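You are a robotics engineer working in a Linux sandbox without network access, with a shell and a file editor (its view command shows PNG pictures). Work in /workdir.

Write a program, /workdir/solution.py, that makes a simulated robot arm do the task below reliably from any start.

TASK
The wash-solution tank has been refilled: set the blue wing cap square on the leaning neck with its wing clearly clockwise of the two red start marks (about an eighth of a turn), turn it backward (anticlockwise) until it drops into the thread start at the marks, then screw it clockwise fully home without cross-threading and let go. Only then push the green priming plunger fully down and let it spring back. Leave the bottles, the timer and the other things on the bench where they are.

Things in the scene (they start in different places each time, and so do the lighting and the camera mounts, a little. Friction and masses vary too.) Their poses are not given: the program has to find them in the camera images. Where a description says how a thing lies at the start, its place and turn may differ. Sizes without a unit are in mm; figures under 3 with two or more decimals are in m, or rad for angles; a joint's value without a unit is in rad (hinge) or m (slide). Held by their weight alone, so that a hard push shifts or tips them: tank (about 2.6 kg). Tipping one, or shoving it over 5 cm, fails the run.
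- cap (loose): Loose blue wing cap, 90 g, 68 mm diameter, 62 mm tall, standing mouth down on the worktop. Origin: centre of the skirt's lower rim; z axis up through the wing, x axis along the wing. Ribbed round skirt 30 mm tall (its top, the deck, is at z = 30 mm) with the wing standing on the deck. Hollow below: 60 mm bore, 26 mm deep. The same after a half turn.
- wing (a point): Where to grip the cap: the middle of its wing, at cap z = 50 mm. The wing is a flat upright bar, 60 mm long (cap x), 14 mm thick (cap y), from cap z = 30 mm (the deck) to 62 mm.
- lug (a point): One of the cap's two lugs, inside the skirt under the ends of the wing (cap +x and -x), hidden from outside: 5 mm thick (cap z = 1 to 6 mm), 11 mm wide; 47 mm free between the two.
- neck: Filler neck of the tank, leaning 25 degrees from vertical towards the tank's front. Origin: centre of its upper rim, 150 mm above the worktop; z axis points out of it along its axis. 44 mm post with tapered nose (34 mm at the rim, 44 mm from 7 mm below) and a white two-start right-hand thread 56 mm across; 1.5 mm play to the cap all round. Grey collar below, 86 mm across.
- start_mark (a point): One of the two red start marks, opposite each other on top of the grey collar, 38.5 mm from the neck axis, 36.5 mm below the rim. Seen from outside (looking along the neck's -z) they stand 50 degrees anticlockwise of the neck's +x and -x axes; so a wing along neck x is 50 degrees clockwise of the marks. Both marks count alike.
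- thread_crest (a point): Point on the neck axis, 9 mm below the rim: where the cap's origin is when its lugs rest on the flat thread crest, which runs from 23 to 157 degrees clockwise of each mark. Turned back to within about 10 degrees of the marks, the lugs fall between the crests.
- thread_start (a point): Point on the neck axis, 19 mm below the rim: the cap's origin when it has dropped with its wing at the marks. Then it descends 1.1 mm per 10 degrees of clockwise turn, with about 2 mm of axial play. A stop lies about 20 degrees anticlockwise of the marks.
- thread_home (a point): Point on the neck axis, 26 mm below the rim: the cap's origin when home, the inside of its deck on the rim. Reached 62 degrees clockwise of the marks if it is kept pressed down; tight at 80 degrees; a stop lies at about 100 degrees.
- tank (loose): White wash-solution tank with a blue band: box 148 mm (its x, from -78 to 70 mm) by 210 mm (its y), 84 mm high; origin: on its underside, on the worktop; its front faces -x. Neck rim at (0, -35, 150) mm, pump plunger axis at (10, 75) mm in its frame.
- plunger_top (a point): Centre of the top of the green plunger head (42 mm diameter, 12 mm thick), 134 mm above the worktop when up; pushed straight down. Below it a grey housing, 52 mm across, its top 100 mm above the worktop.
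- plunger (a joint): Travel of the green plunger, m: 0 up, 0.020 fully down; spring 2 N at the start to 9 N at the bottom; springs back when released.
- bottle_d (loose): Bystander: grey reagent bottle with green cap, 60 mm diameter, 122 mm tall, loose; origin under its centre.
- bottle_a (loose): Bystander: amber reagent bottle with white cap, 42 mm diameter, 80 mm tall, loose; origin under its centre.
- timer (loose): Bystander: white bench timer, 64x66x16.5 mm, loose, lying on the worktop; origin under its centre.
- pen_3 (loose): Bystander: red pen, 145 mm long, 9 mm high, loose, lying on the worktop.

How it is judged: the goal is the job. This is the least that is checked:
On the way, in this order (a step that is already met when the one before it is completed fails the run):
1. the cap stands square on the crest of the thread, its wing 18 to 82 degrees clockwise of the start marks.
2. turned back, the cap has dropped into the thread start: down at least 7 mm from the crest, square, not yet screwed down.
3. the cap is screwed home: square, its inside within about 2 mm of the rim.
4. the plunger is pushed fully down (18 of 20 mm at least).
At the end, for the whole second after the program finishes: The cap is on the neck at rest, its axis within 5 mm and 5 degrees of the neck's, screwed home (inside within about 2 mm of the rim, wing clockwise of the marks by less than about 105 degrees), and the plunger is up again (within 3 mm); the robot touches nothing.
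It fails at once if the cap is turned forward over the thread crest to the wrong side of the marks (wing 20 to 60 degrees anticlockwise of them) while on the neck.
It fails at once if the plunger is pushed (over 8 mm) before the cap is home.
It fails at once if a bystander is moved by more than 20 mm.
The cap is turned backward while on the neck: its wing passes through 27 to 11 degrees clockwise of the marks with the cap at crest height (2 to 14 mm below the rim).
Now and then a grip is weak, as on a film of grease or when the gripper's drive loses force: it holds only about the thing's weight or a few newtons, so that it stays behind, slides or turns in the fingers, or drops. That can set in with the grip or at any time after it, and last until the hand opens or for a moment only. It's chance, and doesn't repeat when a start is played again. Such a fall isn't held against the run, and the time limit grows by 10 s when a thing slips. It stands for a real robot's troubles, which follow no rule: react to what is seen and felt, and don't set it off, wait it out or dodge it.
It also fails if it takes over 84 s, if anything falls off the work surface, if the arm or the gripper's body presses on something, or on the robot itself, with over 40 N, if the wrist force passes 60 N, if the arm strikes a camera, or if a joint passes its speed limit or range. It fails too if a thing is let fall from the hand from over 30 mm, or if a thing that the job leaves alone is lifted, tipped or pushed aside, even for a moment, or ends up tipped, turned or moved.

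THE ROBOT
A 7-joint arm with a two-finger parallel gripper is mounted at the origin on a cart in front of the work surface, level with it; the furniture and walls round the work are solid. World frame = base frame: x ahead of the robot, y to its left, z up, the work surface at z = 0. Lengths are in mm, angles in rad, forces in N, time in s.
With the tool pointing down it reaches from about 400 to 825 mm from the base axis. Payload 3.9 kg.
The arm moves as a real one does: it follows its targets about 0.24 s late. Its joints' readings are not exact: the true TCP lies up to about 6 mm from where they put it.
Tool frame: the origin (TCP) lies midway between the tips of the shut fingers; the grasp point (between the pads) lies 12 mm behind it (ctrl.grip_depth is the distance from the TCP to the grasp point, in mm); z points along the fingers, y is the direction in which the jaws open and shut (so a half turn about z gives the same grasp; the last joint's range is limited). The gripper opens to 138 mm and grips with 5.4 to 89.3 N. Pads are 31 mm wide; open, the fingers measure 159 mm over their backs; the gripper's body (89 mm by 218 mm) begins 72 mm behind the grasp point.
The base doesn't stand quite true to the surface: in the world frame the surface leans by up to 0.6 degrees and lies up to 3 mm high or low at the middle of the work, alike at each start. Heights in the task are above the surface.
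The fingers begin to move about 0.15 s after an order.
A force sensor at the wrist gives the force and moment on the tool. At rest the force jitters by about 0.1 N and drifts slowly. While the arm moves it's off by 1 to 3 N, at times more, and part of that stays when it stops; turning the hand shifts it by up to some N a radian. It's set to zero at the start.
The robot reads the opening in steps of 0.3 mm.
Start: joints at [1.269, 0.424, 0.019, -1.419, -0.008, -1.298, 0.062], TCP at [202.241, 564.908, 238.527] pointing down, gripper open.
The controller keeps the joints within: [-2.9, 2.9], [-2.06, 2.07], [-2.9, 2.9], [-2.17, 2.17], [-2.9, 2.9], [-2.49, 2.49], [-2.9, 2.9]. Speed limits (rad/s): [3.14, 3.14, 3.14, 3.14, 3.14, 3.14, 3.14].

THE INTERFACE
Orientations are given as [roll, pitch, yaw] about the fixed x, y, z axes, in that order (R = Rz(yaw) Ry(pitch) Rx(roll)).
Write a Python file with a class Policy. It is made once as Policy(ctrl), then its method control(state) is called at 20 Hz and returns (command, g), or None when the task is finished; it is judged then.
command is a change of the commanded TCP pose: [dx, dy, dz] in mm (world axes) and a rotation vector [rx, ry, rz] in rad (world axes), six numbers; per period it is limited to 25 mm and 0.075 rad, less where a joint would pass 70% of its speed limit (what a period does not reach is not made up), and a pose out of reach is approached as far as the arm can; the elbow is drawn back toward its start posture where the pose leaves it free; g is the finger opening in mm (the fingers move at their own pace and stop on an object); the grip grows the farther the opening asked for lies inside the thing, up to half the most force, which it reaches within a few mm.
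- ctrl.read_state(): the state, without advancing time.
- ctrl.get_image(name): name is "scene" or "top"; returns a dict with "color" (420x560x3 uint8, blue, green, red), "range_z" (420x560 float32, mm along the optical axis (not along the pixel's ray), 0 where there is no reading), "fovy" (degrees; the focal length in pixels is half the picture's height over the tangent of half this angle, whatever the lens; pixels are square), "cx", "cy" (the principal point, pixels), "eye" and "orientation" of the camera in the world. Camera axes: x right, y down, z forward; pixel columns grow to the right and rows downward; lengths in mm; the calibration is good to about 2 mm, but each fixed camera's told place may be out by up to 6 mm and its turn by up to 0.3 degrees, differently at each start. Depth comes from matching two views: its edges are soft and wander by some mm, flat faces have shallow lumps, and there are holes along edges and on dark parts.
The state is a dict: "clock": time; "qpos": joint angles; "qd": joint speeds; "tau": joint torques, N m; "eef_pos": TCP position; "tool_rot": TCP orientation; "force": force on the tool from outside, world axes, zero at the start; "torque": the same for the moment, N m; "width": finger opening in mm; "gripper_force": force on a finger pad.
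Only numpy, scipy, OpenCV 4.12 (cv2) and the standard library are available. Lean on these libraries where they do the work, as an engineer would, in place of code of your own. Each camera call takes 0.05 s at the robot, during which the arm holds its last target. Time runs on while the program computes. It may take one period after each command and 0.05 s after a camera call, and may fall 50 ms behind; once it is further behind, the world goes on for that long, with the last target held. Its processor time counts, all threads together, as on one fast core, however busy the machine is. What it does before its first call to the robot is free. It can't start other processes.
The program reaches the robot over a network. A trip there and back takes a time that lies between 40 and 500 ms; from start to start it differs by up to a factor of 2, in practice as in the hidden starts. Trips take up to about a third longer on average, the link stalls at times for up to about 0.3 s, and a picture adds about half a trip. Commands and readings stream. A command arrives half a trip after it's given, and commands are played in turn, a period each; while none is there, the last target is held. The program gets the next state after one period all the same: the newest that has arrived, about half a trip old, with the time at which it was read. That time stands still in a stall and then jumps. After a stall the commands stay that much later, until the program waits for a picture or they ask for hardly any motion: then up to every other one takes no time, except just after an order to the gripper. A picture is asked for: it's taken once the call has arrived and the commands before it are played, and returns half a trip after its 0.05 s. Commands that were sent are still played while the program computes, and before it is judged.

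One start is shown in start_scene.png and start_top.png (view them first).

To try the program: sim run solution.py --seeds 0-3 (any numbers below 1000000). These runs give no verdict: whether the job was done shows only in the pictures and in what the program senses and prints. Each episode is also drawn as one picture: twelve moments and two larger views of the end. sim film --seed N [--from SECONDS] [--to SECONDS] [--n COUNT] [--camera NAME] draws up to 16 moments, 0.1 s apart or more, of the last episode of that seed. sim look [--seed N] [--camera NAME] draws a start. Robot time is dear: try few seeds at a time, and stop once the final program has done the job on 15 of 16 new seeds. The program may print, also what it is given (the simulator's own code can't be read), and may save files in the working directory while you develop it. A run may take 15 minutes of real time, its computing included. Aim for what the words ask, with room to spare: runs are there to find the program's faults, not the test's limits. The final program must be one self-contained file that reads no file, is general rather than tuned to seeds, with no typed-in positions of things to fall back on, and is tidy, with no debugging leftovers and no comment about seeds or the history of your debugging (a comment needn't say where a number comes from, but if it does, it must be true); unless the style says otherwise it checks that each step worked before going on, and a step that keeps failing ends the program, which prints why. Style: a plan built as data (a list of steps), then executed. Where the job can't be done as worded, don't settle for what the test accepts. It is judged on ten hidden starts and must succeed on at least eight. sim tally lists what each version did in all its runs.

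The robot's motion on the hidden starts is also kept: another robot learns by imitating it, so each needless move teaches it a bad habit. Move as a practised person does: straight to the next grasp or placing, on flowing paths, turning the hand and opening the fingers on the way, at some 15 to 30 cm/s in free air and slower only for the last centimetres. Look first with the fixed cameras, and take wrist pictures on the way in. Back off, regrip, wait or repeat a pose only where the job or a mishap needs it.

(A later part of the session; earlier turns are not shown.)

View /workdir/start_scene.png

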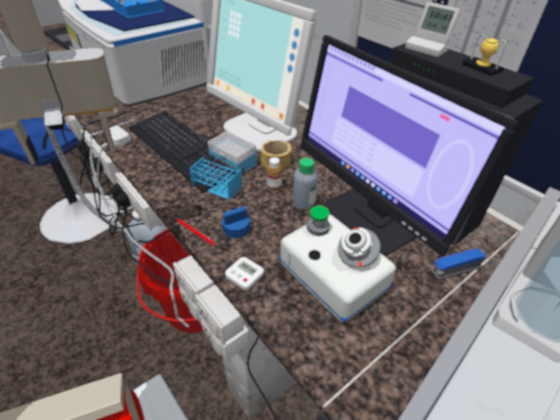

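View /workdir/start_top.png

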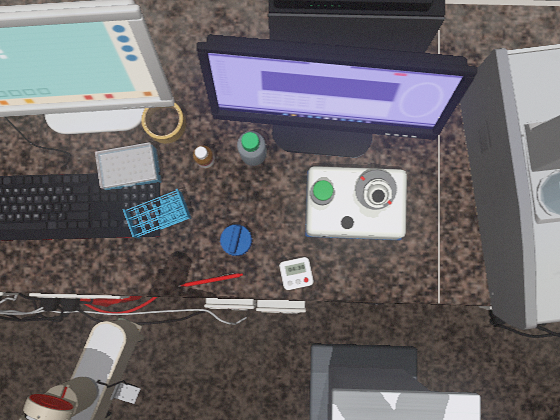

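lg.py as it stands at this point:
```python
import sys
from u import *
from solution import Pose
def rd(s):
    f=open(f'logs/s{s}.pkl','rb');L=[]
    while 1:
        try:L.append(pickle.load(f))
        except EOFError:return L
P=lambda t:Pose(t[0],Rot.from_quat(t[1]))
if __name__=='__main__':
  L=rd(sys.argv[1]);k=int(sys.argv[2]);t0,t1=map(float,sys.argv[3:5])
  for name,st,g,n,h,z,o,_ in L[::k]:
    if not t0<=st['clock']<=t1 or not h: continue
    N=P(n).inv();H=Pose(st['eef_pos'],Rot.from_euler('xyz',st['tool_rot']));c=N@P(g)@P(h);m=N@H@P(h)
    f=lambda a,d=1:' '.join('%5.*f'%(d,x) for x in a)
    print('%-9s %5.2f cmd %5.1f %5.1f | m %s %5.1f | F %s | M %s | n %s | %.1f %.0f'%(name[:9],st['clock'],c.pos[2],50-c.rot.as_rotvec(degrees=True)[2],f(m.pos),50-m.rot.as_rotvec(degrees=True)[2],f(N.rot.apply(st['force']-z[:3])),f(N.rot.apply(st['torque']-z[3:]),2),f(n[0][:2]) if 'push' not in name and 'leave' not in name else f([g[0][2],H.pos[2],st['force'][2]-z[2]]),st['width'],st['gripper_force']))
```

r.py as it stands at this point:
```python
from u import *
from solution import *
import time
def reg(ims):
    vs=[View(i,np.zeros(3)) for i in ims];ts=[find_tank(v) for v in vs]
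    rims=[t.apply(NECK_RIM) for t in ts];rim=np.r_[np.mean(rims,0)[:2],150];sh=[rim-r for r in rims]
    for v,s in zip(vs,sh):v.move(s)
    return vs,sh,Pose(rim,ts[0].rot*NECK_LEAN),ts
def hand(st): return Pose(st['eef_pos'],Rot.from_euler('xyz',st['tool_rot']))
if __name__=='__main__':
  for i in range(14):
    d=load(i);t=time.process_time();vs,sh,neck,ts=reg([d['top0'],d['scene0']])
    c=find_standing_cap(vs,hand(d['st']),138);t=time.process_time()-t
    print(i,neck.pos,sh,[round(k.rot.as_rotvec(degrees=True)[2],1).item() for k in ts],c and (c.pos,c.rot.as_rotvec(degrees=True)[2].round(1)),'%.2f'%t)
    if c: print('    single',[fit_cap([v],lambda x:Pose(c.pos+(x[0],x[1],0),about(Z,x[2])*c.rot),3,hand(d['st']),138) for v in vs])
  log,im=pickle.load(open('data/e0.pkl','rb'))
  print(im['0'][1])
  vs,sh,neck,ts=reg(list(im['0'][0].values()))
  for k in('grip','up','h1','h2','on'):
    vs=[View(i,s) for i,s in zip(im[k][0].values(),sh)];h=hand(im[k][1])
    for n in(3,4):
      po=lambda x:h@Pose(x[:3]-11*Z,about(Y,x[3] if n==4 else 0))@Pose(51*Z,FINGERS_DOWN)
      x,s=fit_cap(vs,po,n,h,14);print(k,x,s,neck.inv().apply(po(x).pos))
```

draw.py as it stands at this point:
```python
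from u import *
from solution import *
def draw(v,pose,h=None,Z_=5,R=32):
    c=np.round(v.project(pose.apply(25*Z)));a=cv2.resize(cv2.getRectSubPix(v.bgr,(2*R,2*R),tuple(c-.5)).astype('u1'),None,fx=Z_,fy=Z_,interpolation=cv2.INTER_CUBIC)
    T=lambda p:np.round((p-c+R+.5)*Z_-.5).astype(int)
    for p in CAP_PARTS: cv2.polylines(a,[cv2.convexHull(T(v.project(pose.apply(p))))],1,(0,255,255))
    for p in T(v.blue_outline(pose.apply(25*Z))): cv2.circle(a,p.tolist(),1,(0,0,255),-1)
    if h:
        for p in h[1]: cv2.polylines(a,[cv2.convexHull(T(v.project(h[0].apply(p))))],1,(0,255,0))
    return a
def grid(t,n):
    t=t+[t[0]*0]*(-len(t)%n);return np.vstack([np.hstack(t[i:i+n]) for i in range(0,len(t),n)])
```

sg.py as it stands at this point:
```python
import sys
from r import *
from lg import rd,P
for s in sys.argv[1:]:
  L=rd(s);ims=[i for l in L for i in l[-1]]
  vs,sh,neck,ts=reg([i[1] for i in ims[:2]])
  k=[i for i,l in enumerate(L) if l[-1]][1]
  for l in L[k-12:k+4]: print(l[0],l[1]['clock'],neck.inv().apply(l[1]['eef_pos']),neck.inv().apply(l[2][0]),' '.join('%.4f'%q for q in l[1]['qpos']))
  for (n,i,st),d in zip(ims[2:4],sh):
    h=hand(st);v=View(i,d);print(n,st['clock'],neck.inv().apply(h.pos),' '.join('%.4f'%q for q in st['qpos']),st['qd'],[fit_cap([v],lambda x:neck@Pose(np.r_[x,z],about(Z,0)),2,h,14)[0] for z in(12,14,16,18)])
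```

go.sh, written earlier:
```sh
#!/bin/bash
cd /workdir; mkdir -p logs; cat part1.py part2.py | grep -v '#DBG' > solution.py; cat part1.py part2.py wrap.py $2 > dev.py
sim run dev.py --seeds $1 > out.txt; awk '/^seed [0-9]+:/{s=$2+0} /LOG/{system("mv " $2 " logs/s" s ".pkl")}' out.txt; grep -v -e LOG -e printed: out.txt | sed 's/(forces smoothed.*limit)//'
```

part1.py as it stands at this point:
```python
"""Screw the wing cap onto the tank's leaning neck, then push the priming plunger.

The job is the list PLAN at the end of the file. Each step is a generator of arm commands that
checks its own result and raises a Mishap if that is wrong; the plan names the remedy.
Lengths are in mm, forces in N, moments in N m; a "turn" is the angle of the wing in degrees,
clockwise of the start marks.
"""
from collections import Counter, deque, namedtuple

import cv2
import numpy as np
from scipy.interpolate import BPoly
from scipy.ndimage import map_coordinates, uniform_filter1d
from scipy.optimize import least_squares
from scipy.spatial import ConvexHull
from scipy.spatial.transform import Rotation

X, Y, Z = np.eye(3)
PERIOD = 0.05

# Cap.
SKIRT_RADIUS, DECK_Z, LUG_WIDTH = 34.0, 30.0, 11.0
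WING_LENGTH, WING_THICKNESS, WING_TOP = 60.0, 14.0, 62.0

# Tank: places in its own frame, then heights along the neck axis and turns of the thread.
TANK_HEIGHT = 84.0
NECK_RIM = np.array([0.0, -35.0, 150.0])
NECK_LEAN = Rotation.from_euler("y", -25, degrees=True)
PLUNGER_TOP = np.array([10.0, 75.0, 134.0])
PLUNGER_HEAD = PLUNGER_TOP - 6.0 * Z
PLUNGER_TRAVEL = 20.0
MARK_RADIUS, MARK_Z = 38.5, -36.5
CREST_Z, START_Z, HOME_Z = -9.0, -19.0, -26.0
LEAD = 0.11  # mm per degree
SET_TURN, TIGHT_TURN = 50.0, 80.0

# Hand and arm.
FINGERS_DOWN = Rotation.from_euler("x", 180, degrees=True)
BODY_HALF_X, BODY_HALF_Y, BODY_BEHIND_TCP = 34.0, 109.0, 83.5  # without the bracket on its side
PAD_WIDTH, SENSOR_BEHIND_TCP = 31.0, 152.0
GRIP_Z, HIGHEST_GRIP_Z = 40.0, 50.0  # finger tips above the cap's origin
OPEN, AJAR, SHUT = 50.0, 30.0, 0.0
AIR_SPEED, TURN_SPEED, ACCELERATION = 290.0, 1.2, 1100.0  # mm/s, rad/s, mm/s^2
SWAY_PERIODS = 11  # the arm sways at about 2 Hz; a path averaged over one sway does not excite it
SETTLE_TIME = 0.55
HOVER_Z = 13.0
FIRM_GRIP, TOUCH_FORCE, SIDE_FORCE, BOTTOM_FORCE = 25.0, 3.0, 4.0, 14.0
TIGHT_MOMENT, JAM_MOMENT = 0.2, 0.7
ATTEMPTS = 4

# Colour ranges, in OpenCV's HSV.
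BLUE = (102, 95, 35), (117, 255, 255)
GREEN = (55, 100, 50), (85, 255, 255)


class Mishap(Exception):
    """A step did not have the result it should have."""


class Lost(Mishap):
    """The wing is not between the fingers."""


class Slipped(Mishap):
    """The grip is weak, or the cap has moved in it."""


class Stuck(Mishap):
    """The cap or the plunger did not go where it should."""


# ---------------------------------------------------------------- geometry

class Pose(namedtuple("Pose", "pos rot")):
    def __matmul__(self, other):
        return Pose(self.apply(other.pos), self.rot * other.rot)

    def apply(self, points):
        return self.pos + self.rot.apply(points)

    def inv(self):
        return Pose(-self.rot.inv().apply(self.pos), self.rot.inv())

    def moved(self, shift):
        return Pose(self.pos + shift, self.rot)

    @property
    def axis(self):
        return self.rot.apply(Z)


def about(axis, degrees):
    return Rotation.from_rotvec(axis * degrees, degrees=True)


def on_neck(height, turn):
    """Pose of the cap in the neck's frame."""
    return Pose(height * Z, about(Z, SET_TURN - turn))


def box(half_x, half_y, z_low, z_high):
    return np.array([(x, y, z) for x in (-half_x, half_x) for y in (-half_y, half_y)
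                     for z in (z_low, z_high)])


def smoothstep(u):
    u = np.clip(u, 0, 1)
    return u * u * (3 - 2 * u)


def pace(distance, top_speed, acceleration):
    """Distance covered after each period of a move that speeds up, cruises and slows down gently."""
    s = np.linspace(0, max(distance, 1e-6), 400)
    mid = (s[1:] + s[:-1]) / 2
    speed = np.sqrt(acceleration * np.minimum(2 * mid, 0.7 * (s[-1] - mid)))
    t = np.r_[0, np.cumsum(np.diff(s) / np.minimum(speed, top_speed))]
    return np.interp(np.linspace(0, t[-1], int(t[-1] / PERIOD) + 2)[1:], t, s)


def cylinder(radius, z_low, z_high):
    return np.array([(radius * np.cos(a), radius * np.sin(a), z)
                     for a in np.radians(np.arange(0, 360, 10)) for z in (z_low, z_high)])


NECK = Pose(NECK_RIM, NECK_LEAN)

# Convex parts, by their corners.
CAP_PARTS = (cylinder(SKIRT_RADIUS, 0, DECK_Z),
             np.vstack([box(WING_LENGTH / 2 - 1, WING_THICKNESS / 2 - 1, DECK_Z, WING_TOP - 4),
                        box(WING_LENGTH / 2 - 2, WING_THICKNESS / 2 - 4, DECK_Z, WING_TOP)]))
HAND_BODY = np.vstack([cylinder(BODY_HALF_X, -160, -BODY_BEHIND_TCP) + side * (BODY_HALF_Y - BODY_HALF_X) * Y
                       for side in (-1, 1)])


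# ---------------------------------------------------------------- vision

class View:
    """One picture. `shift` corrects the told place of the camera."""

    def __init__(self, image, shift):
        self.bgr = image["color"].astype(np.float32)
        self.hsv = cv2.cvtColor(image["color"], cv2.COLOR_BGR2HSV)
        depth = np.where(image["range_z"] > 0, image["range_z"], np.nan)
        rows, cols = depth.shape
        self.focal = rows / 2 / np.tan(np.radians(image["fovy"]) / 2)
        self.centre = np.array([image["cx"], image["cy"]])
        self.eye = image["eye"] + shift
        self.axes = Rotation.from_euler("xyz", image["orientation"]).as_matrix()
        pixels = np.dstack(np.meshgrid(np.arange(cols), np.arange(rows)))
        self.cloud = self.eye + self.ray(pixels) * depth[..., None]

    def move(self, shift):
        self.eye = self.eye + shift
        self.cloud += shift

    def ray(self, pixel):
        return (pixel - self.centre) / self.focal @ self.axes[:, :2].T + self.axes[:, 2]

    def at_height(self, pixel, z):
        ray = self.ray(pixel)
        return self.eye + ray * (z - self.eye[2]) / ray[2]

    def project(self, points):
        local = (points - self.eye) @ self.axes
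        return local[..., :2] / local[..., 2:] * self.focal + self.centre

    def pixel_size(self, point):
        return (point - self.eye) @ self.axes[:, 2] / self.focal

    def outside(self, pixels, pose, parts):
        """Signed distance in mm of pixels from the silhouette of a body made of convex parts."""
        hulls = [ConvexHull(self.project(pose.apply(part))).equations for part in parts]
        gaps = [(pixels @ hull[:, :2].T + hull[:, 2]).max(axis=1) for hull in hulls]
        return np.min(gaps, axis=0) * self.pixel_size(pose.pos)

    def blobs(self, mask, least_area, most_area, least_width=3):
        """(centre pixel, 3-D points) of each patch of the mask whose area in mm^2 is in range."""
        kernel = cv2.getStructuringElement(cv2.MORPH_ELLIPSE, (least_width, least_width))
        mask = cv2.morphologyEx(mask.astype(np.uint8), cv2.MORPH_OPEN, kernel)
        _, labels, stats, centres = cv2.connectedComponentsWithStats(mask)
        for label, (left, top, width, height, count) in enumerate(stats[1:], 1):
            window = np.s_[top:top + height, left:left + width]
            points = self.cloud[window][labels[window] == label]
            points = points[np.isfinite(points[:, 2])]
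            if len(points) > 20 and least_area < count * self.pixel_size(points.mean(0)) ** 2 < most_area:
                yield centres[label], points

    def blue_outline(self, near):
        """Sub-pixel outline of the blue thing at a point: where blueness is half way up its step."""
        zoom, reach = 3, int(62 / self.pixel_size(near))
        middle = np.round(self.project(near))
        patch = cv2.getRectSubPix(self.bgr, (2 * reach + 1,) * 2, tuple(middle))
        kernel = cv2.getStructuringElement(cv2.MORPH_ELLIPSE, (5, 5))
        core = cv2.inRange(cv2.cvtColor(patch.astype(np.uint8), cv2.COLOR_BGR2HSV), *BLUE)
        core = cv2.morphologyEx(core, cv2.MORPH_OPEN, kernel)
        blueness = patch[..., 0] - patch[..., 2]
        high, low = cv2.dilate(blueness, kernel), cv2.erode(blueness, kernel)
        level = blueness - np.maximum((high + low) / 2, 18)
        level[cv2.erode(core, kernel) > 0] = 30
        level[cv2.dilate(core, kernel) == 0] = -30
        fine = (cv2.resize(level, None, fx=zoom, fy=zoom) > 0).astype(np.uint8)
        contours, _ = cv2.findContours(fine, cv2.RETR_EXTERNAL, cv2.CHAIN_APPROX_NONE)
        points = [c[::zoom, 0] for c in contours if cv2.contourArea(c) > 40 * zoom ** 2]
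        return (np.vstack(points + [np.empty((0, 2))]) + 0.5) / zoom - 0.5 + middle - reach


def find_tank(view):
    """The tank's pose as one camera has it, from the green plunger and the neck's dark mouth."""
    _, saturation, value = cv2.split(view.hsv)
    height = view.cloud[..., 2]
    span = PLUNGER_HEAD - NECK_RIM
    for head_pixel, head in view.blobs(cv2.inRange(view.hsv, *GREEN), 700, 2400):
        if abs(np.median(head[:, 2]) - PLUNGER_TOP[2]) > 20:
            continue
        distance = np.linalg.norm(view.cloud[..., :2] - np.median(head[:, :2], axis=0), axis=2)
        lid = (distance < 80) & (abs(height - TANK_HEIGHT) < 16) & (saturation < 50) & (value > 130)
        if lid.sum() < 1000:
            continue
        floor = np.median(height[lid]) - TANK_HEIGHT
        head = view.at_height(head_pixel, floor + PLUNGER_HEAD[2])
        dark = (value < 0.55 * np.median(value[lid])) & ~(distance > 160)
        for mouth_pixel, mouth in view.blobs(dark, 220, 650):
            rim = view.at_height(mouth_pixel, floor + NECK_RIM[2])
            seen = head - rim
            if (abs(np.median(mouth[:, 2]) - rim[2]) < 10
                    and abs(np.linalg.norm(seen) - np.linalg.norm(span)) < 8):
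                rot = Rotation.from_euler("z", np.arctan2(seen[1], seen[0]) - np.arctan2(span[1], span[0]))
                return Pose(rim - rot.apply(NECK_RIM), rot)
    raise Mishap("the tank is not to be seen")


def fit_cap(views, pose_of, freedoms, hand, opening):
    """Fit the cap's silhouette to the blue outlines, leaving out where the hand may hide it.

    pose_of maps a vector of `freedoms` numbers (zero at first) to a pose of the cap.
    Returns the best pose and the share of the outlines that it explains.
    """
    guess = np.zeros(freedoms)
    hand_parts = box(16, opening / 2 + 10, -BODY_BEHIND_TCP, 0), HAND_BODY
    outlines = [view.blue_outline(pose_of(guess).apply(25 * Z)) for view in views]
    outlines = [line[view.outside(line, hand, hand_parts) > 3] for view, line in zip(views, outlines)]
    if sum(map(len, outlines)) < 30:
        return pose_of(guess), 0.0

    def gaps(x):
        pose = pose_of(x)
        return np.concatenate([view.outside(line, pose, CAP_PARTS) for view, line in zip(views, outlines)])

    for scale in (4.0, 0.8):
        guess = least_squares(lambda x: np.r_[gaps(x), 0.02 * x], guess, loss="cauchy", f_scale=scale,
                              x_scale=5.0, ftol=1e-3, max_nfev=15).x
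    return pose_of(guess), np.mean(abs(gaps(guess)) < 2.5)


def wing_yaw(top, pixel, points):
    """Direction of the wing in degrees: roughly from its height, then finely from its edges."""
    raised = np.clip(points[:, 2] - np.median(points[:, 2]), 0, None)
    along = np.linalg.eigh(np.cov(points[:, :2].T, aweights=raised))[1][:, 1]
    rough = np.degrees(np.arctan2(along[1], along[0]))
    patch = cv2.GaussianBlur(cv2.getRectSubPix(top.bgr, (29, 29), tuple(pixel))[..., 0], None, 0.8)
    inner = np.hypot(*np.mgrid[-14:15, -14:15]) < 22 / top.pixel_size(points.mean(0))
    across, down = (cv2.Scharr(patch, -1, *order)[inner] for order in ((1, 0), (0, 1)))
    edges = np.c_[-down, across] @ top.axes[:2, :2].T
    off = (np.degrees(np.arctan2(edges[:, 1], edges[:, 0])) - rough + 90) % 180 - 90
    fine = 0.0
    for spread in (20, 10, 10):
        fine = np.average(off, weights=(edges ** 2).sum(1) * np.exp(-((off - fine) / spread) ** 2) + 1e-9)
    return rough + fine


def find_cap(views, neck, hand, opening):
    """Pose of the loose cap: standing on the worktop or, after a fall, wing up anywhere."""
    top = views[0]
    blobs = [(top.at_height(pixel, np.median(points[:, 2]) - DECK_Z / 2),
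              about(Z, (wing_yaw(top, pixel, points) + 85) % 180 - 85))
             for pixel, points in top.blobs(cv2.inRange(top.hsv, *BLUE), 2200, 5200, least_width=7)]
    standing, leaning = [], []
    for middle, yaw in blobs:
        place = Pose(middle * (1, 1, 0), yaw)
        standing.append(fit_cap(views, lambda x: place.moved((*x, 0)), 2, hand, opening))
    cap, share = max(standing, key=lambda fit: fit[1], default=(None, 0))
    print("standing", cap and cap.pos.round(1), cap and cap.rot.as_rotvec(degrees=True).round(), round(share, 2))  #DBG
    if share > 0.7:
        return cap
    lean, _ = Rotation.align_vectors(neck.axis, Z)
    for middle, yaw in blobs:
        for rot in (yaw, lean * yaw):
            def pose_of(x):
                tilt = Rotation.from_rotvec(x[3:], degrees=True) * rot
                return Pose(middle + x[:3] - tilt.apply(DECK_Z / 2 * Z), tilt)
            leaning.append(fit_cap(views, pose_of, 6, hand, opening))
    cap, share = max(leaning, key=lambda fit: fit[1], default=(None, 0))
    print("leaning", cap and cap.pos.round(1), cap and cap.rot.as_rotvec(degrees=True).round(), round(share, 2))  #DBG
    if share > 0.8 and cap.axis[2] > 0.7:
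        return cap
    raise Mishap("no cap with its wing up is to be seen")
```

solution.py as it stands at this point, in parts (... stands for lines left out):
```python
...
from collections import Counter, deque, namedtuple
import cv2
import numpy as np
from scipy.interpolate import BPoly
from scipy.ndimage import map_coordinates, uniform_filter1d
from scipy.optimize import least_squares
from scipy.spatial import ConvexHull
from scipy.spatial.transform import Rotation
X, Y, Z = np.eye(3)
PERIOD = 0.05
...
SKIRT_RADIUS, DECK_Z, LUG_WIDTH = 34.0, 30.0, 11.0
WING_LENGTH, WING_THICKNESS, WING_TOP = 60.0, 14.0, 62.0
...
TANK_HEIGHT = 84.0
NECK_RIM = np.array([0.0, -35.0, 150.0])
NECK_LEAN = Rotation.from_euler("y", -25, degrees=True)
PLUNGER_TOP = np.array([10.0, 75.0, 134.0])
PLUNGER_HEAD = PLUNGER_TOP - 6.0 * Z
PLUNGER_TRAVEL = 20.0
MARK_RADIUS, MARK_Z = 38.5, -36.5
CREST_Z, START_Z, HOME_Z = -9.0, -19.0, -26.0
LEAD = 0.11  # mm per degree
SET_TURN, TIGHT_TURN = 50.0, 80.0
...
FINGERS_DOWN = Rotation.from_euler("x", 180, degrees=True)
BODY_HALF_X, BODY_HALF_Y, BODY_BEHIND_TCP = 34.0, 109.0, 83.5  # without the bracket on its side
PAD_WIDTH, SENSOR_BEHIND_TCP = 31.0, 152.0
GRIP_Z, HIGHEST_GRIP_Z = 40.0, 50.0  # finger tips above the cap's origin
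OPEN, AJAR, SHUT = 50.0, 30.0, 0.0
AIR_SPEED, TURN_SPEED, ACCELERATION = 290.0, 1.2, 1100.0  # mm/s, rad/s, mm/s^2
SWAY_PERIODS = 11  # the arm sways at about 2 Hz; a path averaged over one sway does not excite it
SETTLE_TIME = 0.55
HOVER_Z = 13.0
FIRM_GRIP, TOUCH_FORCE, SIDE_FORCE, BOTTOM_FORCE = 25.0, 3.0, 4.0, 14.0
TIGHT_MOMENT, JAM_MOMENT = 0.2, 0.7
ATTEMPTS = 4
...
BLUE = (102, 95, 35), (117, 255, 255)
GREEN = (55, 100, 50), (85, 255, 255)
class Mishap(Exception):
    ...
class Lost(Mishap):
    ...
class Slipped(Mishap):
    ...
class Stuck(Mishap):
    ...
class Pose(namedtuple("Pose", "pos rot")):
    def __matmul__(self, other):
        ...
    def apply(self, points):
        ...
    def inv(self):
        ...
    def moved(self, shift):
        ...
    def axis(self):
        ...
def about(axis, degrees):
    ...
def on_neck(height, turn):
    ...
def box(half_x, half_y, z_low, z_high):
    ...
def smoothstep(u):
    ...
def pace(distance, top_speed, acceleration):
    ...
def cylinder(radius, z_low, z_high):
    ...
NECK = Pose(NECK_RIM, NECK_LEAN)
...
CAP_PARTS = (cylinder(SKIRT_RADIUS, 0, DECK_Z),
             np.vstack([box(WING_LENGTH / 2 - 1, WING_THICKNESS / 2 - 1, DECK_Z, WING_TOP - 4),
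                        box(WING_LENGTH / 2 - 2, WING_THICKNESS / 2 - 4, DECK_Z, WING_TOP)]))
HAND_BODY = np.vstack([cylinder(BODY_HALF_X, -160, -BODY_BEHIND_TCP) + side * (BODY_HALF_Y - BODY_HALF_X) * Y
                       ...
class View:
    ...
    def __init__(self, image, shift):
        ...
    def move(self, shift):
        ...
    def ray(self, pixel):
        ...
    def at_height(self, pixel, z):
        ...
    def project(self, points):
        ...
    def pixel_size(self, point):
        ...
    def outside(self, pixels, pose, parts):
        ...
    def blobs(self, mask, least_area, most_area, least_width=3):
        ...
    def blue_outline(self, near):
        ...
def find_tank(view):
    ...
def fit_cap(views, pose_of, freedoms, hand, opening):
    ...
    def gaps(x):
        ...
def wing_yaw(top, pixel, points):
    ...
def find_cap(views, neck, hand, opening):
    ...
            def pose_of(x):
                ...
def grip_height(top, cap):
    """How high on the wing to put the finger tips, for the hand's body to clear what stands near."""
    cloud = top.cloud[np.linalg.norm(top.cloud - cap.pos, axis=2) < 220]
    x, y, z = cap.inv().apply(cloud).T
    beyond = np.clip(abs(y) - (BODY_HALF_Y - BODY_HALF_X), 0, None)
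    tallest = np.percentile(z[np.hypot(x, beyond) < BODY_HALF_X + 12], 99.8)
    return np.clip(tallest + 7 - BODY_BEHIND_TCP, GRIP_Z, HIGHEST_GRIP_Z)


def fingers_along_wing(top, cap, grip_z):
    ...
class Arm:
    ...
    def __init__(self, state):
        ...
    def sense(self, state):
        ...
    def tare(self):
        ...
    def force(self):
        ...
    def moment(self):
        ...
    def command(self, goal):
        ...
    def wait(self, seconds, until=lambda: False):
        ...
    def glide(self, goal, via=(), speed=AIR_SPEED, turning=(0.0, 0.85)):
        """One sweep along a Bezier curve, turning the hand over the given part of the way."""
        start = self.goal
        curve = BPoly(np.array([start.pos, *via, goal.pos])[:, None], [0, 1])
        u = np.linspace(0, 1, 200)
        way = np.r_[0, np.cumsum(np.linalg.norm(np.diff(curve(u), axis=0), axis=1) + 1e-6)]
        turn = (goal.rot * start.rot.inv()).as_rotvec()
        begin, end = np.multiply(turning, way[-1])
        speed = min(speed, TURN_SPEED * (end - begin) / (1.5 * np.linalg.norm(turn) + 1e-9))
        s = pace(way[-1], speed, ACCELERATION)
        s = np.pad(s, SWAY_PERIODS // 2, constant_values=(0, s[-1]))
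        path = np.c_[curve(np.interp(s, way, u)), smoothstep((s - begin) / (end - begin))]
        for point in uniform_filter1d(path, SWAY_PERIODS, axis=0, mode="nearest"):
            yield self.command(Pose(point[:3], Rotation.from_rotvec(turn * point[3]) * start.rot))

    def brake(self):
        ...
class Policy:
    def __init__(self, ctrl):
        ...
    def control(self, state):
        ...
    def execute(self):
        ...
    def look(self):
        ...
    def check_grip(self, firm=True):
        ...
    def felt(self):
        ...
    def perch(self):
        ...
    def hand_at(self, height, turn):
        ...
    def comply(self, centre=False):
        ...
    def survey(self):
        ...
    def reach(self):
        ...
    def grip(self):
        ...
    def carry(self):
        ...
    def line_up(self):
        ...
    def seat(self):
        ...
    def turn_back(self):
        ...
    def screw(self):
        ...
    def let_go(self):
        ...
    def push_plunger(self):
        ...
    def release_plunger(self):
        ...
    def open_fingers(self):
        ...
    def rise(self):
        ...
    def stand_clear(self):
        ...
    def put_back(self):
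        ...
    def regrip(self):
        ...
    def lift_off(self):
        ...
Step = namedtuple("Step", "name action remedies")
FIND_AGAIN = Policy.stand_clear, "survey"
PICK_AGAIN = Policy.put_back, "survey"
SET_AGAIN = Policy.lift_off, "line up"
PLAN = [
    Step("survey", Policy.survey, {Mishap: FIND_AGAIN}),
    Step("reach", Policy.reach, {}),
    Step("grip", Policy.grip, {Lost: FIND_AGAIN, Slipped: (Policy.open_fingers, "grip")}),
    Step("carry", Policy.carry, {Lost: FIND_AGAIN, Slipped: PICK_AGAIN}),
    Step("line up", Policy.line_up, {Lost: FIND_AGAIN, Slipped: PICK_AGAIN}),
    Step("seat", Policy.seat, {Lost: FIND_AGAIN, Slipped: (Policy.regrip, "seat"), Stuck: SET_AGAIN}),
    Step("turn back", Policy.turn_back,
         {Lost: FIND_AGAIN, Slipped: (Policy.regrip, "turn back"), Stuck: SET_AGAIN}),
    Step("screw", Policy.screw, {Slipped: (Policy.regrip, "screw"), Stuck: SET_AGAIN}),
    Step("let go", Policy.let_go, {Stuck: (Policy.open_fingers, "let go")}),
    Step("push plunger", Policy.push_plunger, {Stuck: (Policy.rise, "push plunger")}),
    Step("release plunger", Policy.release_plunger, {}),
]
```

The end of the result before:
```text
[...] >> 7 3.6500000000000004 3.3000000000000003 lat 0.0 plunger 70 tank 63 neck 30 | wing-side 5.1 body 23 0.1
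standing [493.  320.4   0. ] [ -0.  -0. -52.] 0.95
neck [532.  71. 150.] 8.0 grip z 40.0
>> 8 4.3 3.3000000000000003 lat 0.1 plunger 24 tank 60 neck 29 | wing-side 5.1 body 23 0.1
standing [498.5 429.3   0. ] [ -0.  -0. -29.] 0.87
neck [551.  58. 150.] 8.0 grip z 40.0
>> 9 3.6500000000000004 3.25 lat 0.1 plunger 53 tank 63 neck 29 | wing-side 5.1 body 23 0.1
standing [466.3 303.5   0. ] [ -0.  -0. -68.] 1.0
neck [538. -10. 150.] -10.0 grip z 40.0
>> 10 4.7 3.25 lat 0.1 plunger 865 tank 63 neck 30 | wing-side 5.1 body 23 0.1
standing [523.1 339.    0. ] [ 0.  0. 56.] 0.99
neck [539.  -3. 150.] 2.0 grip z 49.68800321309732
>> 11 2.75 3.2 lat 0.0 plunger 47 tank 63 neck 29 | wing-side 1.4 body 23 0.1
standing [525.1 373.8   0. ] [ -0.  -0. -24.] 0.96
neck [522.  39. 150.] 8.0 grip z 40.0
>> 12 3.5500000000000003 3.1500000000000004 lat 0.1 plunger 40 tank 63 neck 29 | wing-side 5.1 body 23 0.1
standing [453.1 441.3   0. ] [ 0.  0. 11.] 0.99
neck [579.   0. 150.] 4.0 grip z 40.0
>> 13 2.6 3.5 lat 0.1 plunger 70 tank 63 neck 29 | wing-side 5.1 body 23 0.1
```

```bash
cd /workdir; python3 - <<'E'
s=open('part1.py').read()
a=s.index('def smoothstep');b=s.index('def pace');s=s[:a]+s[b:]
s=s.replace("+ 85) % 180 - 85","+ 60) % 180 - 60").replace("290.0, 1.2,","290.0, 1.35,")
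open('part1.py','w').write(s)
s=open('part2.py').read()
s=s.replace("smoothstep((s - begin) / (end - begin))","np.interp(s, (begin, end), (0, 1))").replace("(1.5 * np.linalg.norm(turn)","(np.linalg.norm(turn)").replace("tallest + 7","tallest + 5")
open('part2.py','w').write(s)
E
./go.sh 8-11
```

```text
seed 8: ran (25.65 s, 0.07 s of it while the program computed)
  peaks : {'wrist_N': 26.29, 'joint_speed': 0.45}
    standing [493.  320.5   0. ] [ -0.  -0. -52.] 0.95
    neck [532.  71. 150.] 8.0 grip z 40.0
    sight 0.54 along 9.25 err [-0.9  2.4 -2.2] creep [-0.3  2.6 -0. ]
    crest -7.0 moved [-0.9  3.1 -2.2] 10.9333
    dropped 13.8833
    tight h -26.3 turn 80.3 cmd 84.2 M 0.20 17.1333
    plunger 21.8 22.2833
    head [3.6]
    Done: the cap is home and the plunger has been pushed.
seed 9: ran (59.57 s, 0.08 s of it while the program computed)
  peaks : {'wrist_N': 21.55, 'joint_speed': 0.32}
    standing [498.6 429.6   0. ] [ -0.  -0. -29.] 0.89
    neck [551.  58. 150.] 8.0 grip z 40.0
    sight 0.86 along 7.0 err [-0.9  2.4 -5.8] creep [-0.   0.7  0. ]
    'seat': the cap does not settle on the crest; going on from 'line up'
       at 18.3667
    sight 0.91 along 7.25 err [-1.3  1.7 -6.8] creep [ 0.  -0.2  0. ]
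    'seat': the cap does not settle on the crest; going on from 'line up'
       at 31.525
    sight 0.91 along 7.5 err [-1.5  1.9 -7. ] creep [ 0. -0.  0.]
    'seat': the cap does not settle on the crest; going on from 'line up'
       at 44.7583
    sight 0.91 along 7.5 err [-1.6  2.  -7. ] creep [ 0. -0.  0.]
    Giving up at 'seat': the cap does not settle on the crest
seed 10: ran (23.82 s, 0.09 s of it while the program computed)
  peaks : {'wrist_N': 19.53, 'joint_speed': 0.43}
    standing [466.4 303.5   0. ] [  0.   0. 113.] 1.0
    neck [538. -10. 150.] -10.0 grip z 40.0
    sight 0.98 along -5.0 err [-0.   2.  -3.4] creep [ 0.  -0.  -0.1]
    crest -5.0 moved [-0.   2.  -3.4] 10.4833
    dropped 13.25
    tight h -26.6 turn 76.1 cmd 80.6 M 0.22 15.9333
    plunger 21.9 20.575
    head [181.7   2.1]
    Done: the cap is home and the plunger has been pushed.
seed 11: ran (59.28 s, 0.08 s of it while the program computed)
  peaks : {'wrist_N': 19.78, 'joint_speed': 0.17}
    standing [522.9 338.9   0. ] [ 0.  0. 56.] 1.0
    neck [539.  -3. 150.] 2.0 grip z 44.93613670088678
    sight 0.89 along -7.5 err [ 5.7  4.2 -7. ] creep [ 0.1  0.3 -0.1]
    'seat': the cap does not settle on the crest; going on from 'line up'
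       at 18.1667
    sight 0.9 along -7.5 err [ 5.4  4.7 -7.7] creep [0. 0. 0.]
    'seat': the cap does not settle on the crest; going on from 'line up'
       at 31.3417
    sight 0.89 along -7.5 err [ 5.5  4.7 -7.9] creep [ 0. -0.  0.]
    'seat': the cap does not settle on the crest; going on from 'line up'
       at 44.5417
    sight 0.9 along -7.25 err [ 5.3  4.8 -7.7] creep [0. 0. 0.]
    Giving up at 'seat': the cap does not settle on the crest
seed 8 drawn, picture: /workdir/pics/film_21_8.png
seed 9 drawn, picture: /workdir/pics/film_21_9.png
seed 10 drawn, picture: /workdir/pics/film_21_10.png
seed 11 drawn, picture: /workdir/pics/film_21_11.png
4 run
```

```bash
cd /workdir; python3 lg.py 9 8 8.5 13; python3 lg.py 11 8 8.5 13; python3 lg.py 8 2 7 11.5; cat > sg.py <<'E'
import sys
from r import *
from draw import *
from lg import rd,P
t=[]
for s in sys.argv[1:]:
  L=rd(s);ims=[i for l in L for i in l[-1]]
  vs,sh,neck,ts=reg([i[1] for i in ims[:2]])
  for v in vs:
    a=draw(v,neck.moved(-25*neck.axis),Z_=7);c=np.round(v.project(neck.pos));T=lambda p:np.round((v.project(neck.apply(p))-c+32.5)*7-.5).astype(int)
    for r,z in((12,0),(28,-8),(43,-37)): cv2.polylines(a,[T(cylinder(r,z,z))],1,(0,255,0))
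    t.append(a)
  vs=[View(i[1],d) for i,d in zip(ims[2:4],sh)];h=hand(ims[3][2])
  c,_=fit_cap(vs,(h@Pose(40*Z,FINGERS_DOWN)).moved,3,h,14)
  t+=[draw(v,c,(h,(box(16,17,-83.5,0),HAND_BODY)),Z_=7) for v in vs]
cv2.imwrite('a.png',grid(t,4))
E
python3 sg.py 8 9 10 11
```

View /workdir/a.png

```text
line up    8.60 cmd  15.1  49.8 | m  -5.2  -4.7  18.9  49.8 | F  -0.1   0.0  -0.1 | M  0.01  0.00 -0.00 | n 552.2  60.9 | 13.8 44
line up    8.97 cmd  -0.6  50.0 | m  -5.0  -4.4  18.3  49.8 | F  -0.1   0.0  -0.3 | M  0.00 -0.01  0.00 | n 552.2  60.9 | 13.8 44
seat       9.42 cmd  -4.5  50.0 | m  -3.4  -2.5   5.4  50.0 | F  -0.5   0.0  -0.3 | M  0.01 -0.00 -0.00 | n 552.2  60.9 | 13.8 44
seat       9.80 cmd  -4.2  50.0 | m  -1.8  -0.4  -3.0  50.0 | F  -1.3  -0.3   7.2 | M -0.00  0.23  0.01 | n 552.2  60.9 | 13.8 44
seat      10.22 cmd  -5.0  50.0 | m  -1.3  -0.5  -3.8  50.1 | F  -3.3   0.6  20.0 | M  0.09  0.62  0.00 | n 552.2  60.9 | 13.8 44
seat      10.62 cmd  -5.0  50.0 | m  -1.3  -0.5  -3.8  50.1 | F  -3.2   0.5  19.9 | M  0.09  0.62  0.01 | n 552.2  60.9 | 13.8 44
seat      11.01 cmd  -5.0  50.0 | m  -1.3  -0.5  -3.8  50.1 | F  -3.4   0.6  20.0 | M  0.10  0.61  0.01 | n 552.2  60.9 | 13.8 44
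seat      11.42 cmd  -5.0  50.0 | m  -1.2  -0.5  -3.8  50.1 | F  -3.3   0.4  20.0 | M  0.10  0.61 -0.01 | n 552.2  60.9 | 13.8 44
seat      11.82 cmd  -5.0  50.0 | m  -1.3  -0.5  -3.8  50.1 | F  -3.3   0.5  19.9 | M  0.09  0.62  0.00 | n 552.2  60.9 | 13.8 44
seat      12.12 cmd  -5.0  50.0 | m  -1.3  -0.5  -3.8  50.1 | F  -3.3   0.6  19.9 | M  0.11  0.61  0.01 | n 552.2  60.9 | 13.8 44
seat      12.62 cmd  -5.0  50.0 | m  -1.3  -0.5  -3.8  50.1 | F  -3.3   0.2  20.3 | M -0.00  0.63 -0.00 | n 552.2  60.9 | 13.8 44
seat      13.00 cmd  -5.0  50.0 | m  -1.3  -0.4  -3.8  50.1 | F  -3.5   0.0  20.6 | M  0.00  0.64 -0.00 | n 552.2  60.9 | 13.8 44
line up    8.86 cmd  -1.8  50.0 | m   2.2  -5.5  17.6  49.8 | F   0.2  -0.2   0.6 | M  0.01  0.01  0.00 | n 546.6   1.6 | 13.8 45
seat       9.28 cmd  -4.8  50.0 | m   0.4  -1.0   3.2  49.9 | F  -0.1  -0.0   0.3 | M -0.01  0.00  0.01 | n 546.6   1.6 | 13.8 45
seat       9.66 cmd  -6.8  50.0 | m   0.1   0.1  -3.7  50.0 | F   0.1   0.0   0.2 | M -0.02 -0.00  0.01 | n 546.6   1.6 | 13.8 45
seat      10.06 cmd  -6.0  50.0 | m   0.2   0.2  -4.8  50.0 | F  -2.4   0.9  16.3 | M  0.15  0.54  0.02 | n 546.6   1.4 | 13.8 45
seat      10.44 cmd  -6.1  50.0 | m   0.2   0.2  -4.9  49.9 | F  -3.0   1.0  21.2 | M  0.16  0.70  0.02 | n 546.6   1.4 | 13.8 45
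seat      10.87 cmd  -6.1  50.0 | m   0.2   0.2  -4.9  49.9 | F  -3.1   1.0  21.2 | M  0.16  0.70  0.02 | n 546.6   1.4 | 13.8 45
seat      11.28 cmd  -6.1  50.0 | m   0.2   0.2  -4.9  49.9 | F  -3.1   0.9  21.2 | M  0.17  0.70  0.01 | n 546.6   1.4 | 13.8 45
seat      11.63 cmd  -6.1  50.0 | m   0.2   0.2  -4.9  49.9 | F  -3.0   1.0  21.2 | M  0.17  0.70  0.02 | n 546.6   1.4 | 13.8 45
seat      12.07 cmd  -6.1  50.0 | m   0.2   0.2  -4.9  49.9 | F  -3.1   1.0  21.1 | M  0.16  0.71  0.02 | n 546.6   1.4 | 13.8 45
seat      12.47 cmd  -6.1  50.0 | m   0.2   0.2  -4.9  49.9 | F  -3.0   1.0  21.2 | M  0.17  0.70  0.01 | n 546.6   1.4 | 13.8 45
seat      12.87 cmd  -6.1  50.0 | m   0.2   0.2  -4.9  49.9 | F  -3.0   0.9  21.1 | M  0.17  0.70  0.01 | n 546.6   1.4 | 13.8 45
carry      7.10 cmd  13.0  50.0 | m  -0.4  24.7  42.4  51.8 | F  -0.1   1.5  -0.8 | M -0.04  0.51 -0.02 | n 532.0  70.7 | 13.8 44
carry      7.17 cmd  13.0  50.0 | m  -1.4  13.7  40.0  51.1 | F  -0.2   0.6  -0.7 | M -0.06  0.59  0.00 | n 532.0  70.7 | 13.8 44
carry      7.29 cmd  13.0  50.0 | m  -1.1   1.8  34.6  50.4 | F  -0.6   0.7  -2.0 | M -0.02  0.57 -0.01 | n 532.0  70.7 | 13.8 44
carry      7.39 cmd  13.0  50.0 | m  -1.0  -1.3  28.9  50.0 | F  -1.7   0.2  -0.9 | M -0.02  0.60 -0.00 | n 532.0  70.7 | 13.8 44
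carry      7.50 cmd  13.0  50.0 | m   0.1  -2.1  22.7  49.8 | F   0.2   0.8   0.1 | M -0.05  0.57 -0.00 | n 532.0  70.7 | 13.8 44
carry      7.58 cmd  13.0  50.0 | m   0.5   0.2  18.7  49.5 | F  -0.3   0.5  -0.6 | M -0.06  0.58 -0.02 | n 532.0  70.7 | 13.8 44
line up    8.61 cmd  14.9  49.8 | m  -7.6  -5.1  15.2  49.8 | F   0.1  -0.1   0.3 | M  0.01  0.01  0.01 | n 531.8  73.0 | 13.8 44
line up    8.72 cmd  13.2  49.9 | m  -7.6  -4.7  15.2  49.8 | F   0.1  -0.1   0.0 | M  0.01  0.02  0.01 | n 531.8  73.0 | 13.8 44
line up    8.83 cmd  10.3  49.9 | m  -7.6  -4.6  15.2  49.8 | F  -0.0  -0.0   0.1 | M -0.00  0.02  0.00 | n 531.8  73.0 | 13.8 44
line up    8.93 cmd   6.9  49.9 | m  -7.4  -4.5  15.2  49.8 | F   0.2  -0.0  -0.2 | M  0.01  0.01 -0.00 | n 531.8  73.0 | 13.8 44
line up    9.03 cmd   3.4  49.9 | m  -7.4  -4.5  15.2  49.8 | F   0.2  -0.1  -0.1 | M -0.01  0.01  0.00 | n 531.8  73.0 | 13.8 44
line up    9.13 cmd  -0.1  50.0 | m  -7.6  -4.4  14.7  49.8 | F   0.4  -0.8  -0.0 | M -0.00  0.02  0.02 | n 531.8  73.0 | 13.8 44
line up    9.22 cmd  -2.7  50.0 | m  -7.6  -4.1  13.5  49.8 | F   0.0  -0.3   0.2 | M -0.02 -0.01 -0.00 | n 531.8  73.0 | 13.8 44
line up    9.33 cmd  -3.8  50.0 | m  -7.8  -3.5  11.1  49.8 | F  -0.1   0.3   0.2 | M  0.01  0.01 -0.00 | n 531.8  73.0 | 13.8 44
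line up    9.43 cmd  -4.0  50.0 | m  -7.8  -3.6   8.2  49.9 | F  -0.5  -0.0  -0.2 | M -0.02  0.02 -0.01 | n 531.8  73.0 | 13.8 44
seat       9.51 cmd  -4.5  50.0 | m  -7.6  -3.1   5.5  49.9 | F  -0.5   0.6   0.4 | M -0.01  0.01 -0.00 | n 531.8  73.0 | 13.8 44
seat       9.63 cmd  -5.0  50.0 | m  -4.6  -1.3   1.7  49.9 | F   0.2  -0.1   0.3 | M  0.00 -0.02  0.00 | n 531.8  73.0 | 13.8 44
seat       9.72 cmd  -5.5  50.0 | m  -2.5  -0.5  -0.6  49.9 | F   0.1  -0.2   0.5 | M  0.00 -0.00  0.00 | n 531.8  73.0 | 13.8 44
seat       9.83 cmd  -6.0  50.0 | m  -1.4  -0.1  -2.5  49.9 | F   0.5  -0.1  -0.0 | M -0.00  0.01 -0.00 | n 531.8  73.0 | 13.8 44
seat       9.90 cmd  -6.5  50.0 | m  -0.9   0.1  -3.1  49.9 | F   0.3  -0.3   0.1 | M -0.00  0.00  0.01 | n 531.8  73.0 | 13.8 44
seat      10.03 cmd  -7.0  50.0 | m  -0.3   0.3  -4.0  49.9 | F   0.0  -0.1   0.1 | M -0.01  0.02  0.01 | n 531.8  73.0 | 13.8 44
seat      10.13 cmd  -7.5  50.0 | m  -0.1   0.3  -4.6  49.9 | F  -0.2   0.1   0.2 | M -0.00  0.02  0.01 | n 531.8  73.0 | 13.8 44
seat      10.20 cmd  -8.0  50.0 | m  -0.0   0.4  -4.9  49.9 | F  -0.1  -0.2   0.2 | M -0.00  0.01  0.00 | n 531.8  73.0 | 13.8 44
seat      10.32 cmd  -8.5  50.0 | m   0.1   0.4  -5.5  49.9 | F   0.1  -0.2   0.0 | M -0.01  0.02  0.01 | n 531.8  73.0 | 13.8 44
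seat      10.40 cmd  -8.5  50.0 | m   0.2   0.4  -5.9  49.9 | F  -0.1  -0.1   0.5 | M -0.00  0.04  0.01 | n 531.8  73.0 | 13.8 44
seat      10.53 cmd  -7.4  50.0 | m   0.3   0.2  -6.2  49.9 | F  -0.7  -0.2   5.3 | M  0.11  0.23  0.02 | n 531.8  73.2 | 13.8 44
seat      10.63 cmd  -7.6  50.0 | m   0.4   0.0  -6.4  49.9 | F  -1.3   0.0   9.4 | M  0.21  0.40  0.03 | n 531.8  73.4 | 13.8 44
seat      10.72 cmd  -7.8  50.0 | m   0.5  -0.1  -6.6  49.9 | F  -1.4  -0.2  11.6 | M  0.19  0.45  0.03 | n 531.7  73.7 | 13.8 44
seat      10.82 cmd  -8.1  50.0 | m   0.6   0.0  -6.9  50.0 | F  -1.8   0.8  13.0 | M  0.28  0.42 -0.00 | n 531.7  73.8 | 13.8 44
seat      10.91 cmd  -8.2  50.0 | m   1.1   0.7  -7.0  50.1 | F  -1.2  -0.4  12.5 | M  0.02  0.42  0.02 | n 531.7  73.8 | 13.8 44
turn back 11.02 cmd  -9.6  49.1 | m   1.2   0.9  -9.0  50.0 | F  -0.5   0.1  12.4 | M  0.06  0.34  0.02 | n 530.9  73.7 | 13.8 44
turn back 11.02 cmd  -9.6  46.6 | m   1.2   0.9  -9.0  50.0 | F  -0.5   0.1  12.4 | M  0.06  0.34  0.02 | n 530.9  73.7 | 13.8 44
turn back 11.22 cmd  -9.6  43.2 | m   1.3   0.9  -9.0  50.0 | F  -0.6  -0.0  12.4 | M  0.06  0.31  0.02 | n 530.9  73.7 | 13.8 44
turn back 11.32 cmd  -9.6  39.7 | m   1.3   0.9  -9.0  50.0 | F  -0.5  -0.1  12.3 | M  0.07  0.30  0.01 | n 530.9  73.7 | 13.8 44
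turn back 11.42 cmd  -9.6  36.2 | m   1.3   0.9  -9.0  50.0 | F  -0.6  -0.1  12.4 | M  0.07  0.31  0.02 | n 530.9  73.7 | 13.8 44
turn back 11.48 cmd  -9.6  32.7 | m   1.3   0.9  -9.0  50.0 | F  -0.7  -0.1  12.3 | M  0.06  0.31  0.02 | n 530.9  73.7 | 13.8 44
```

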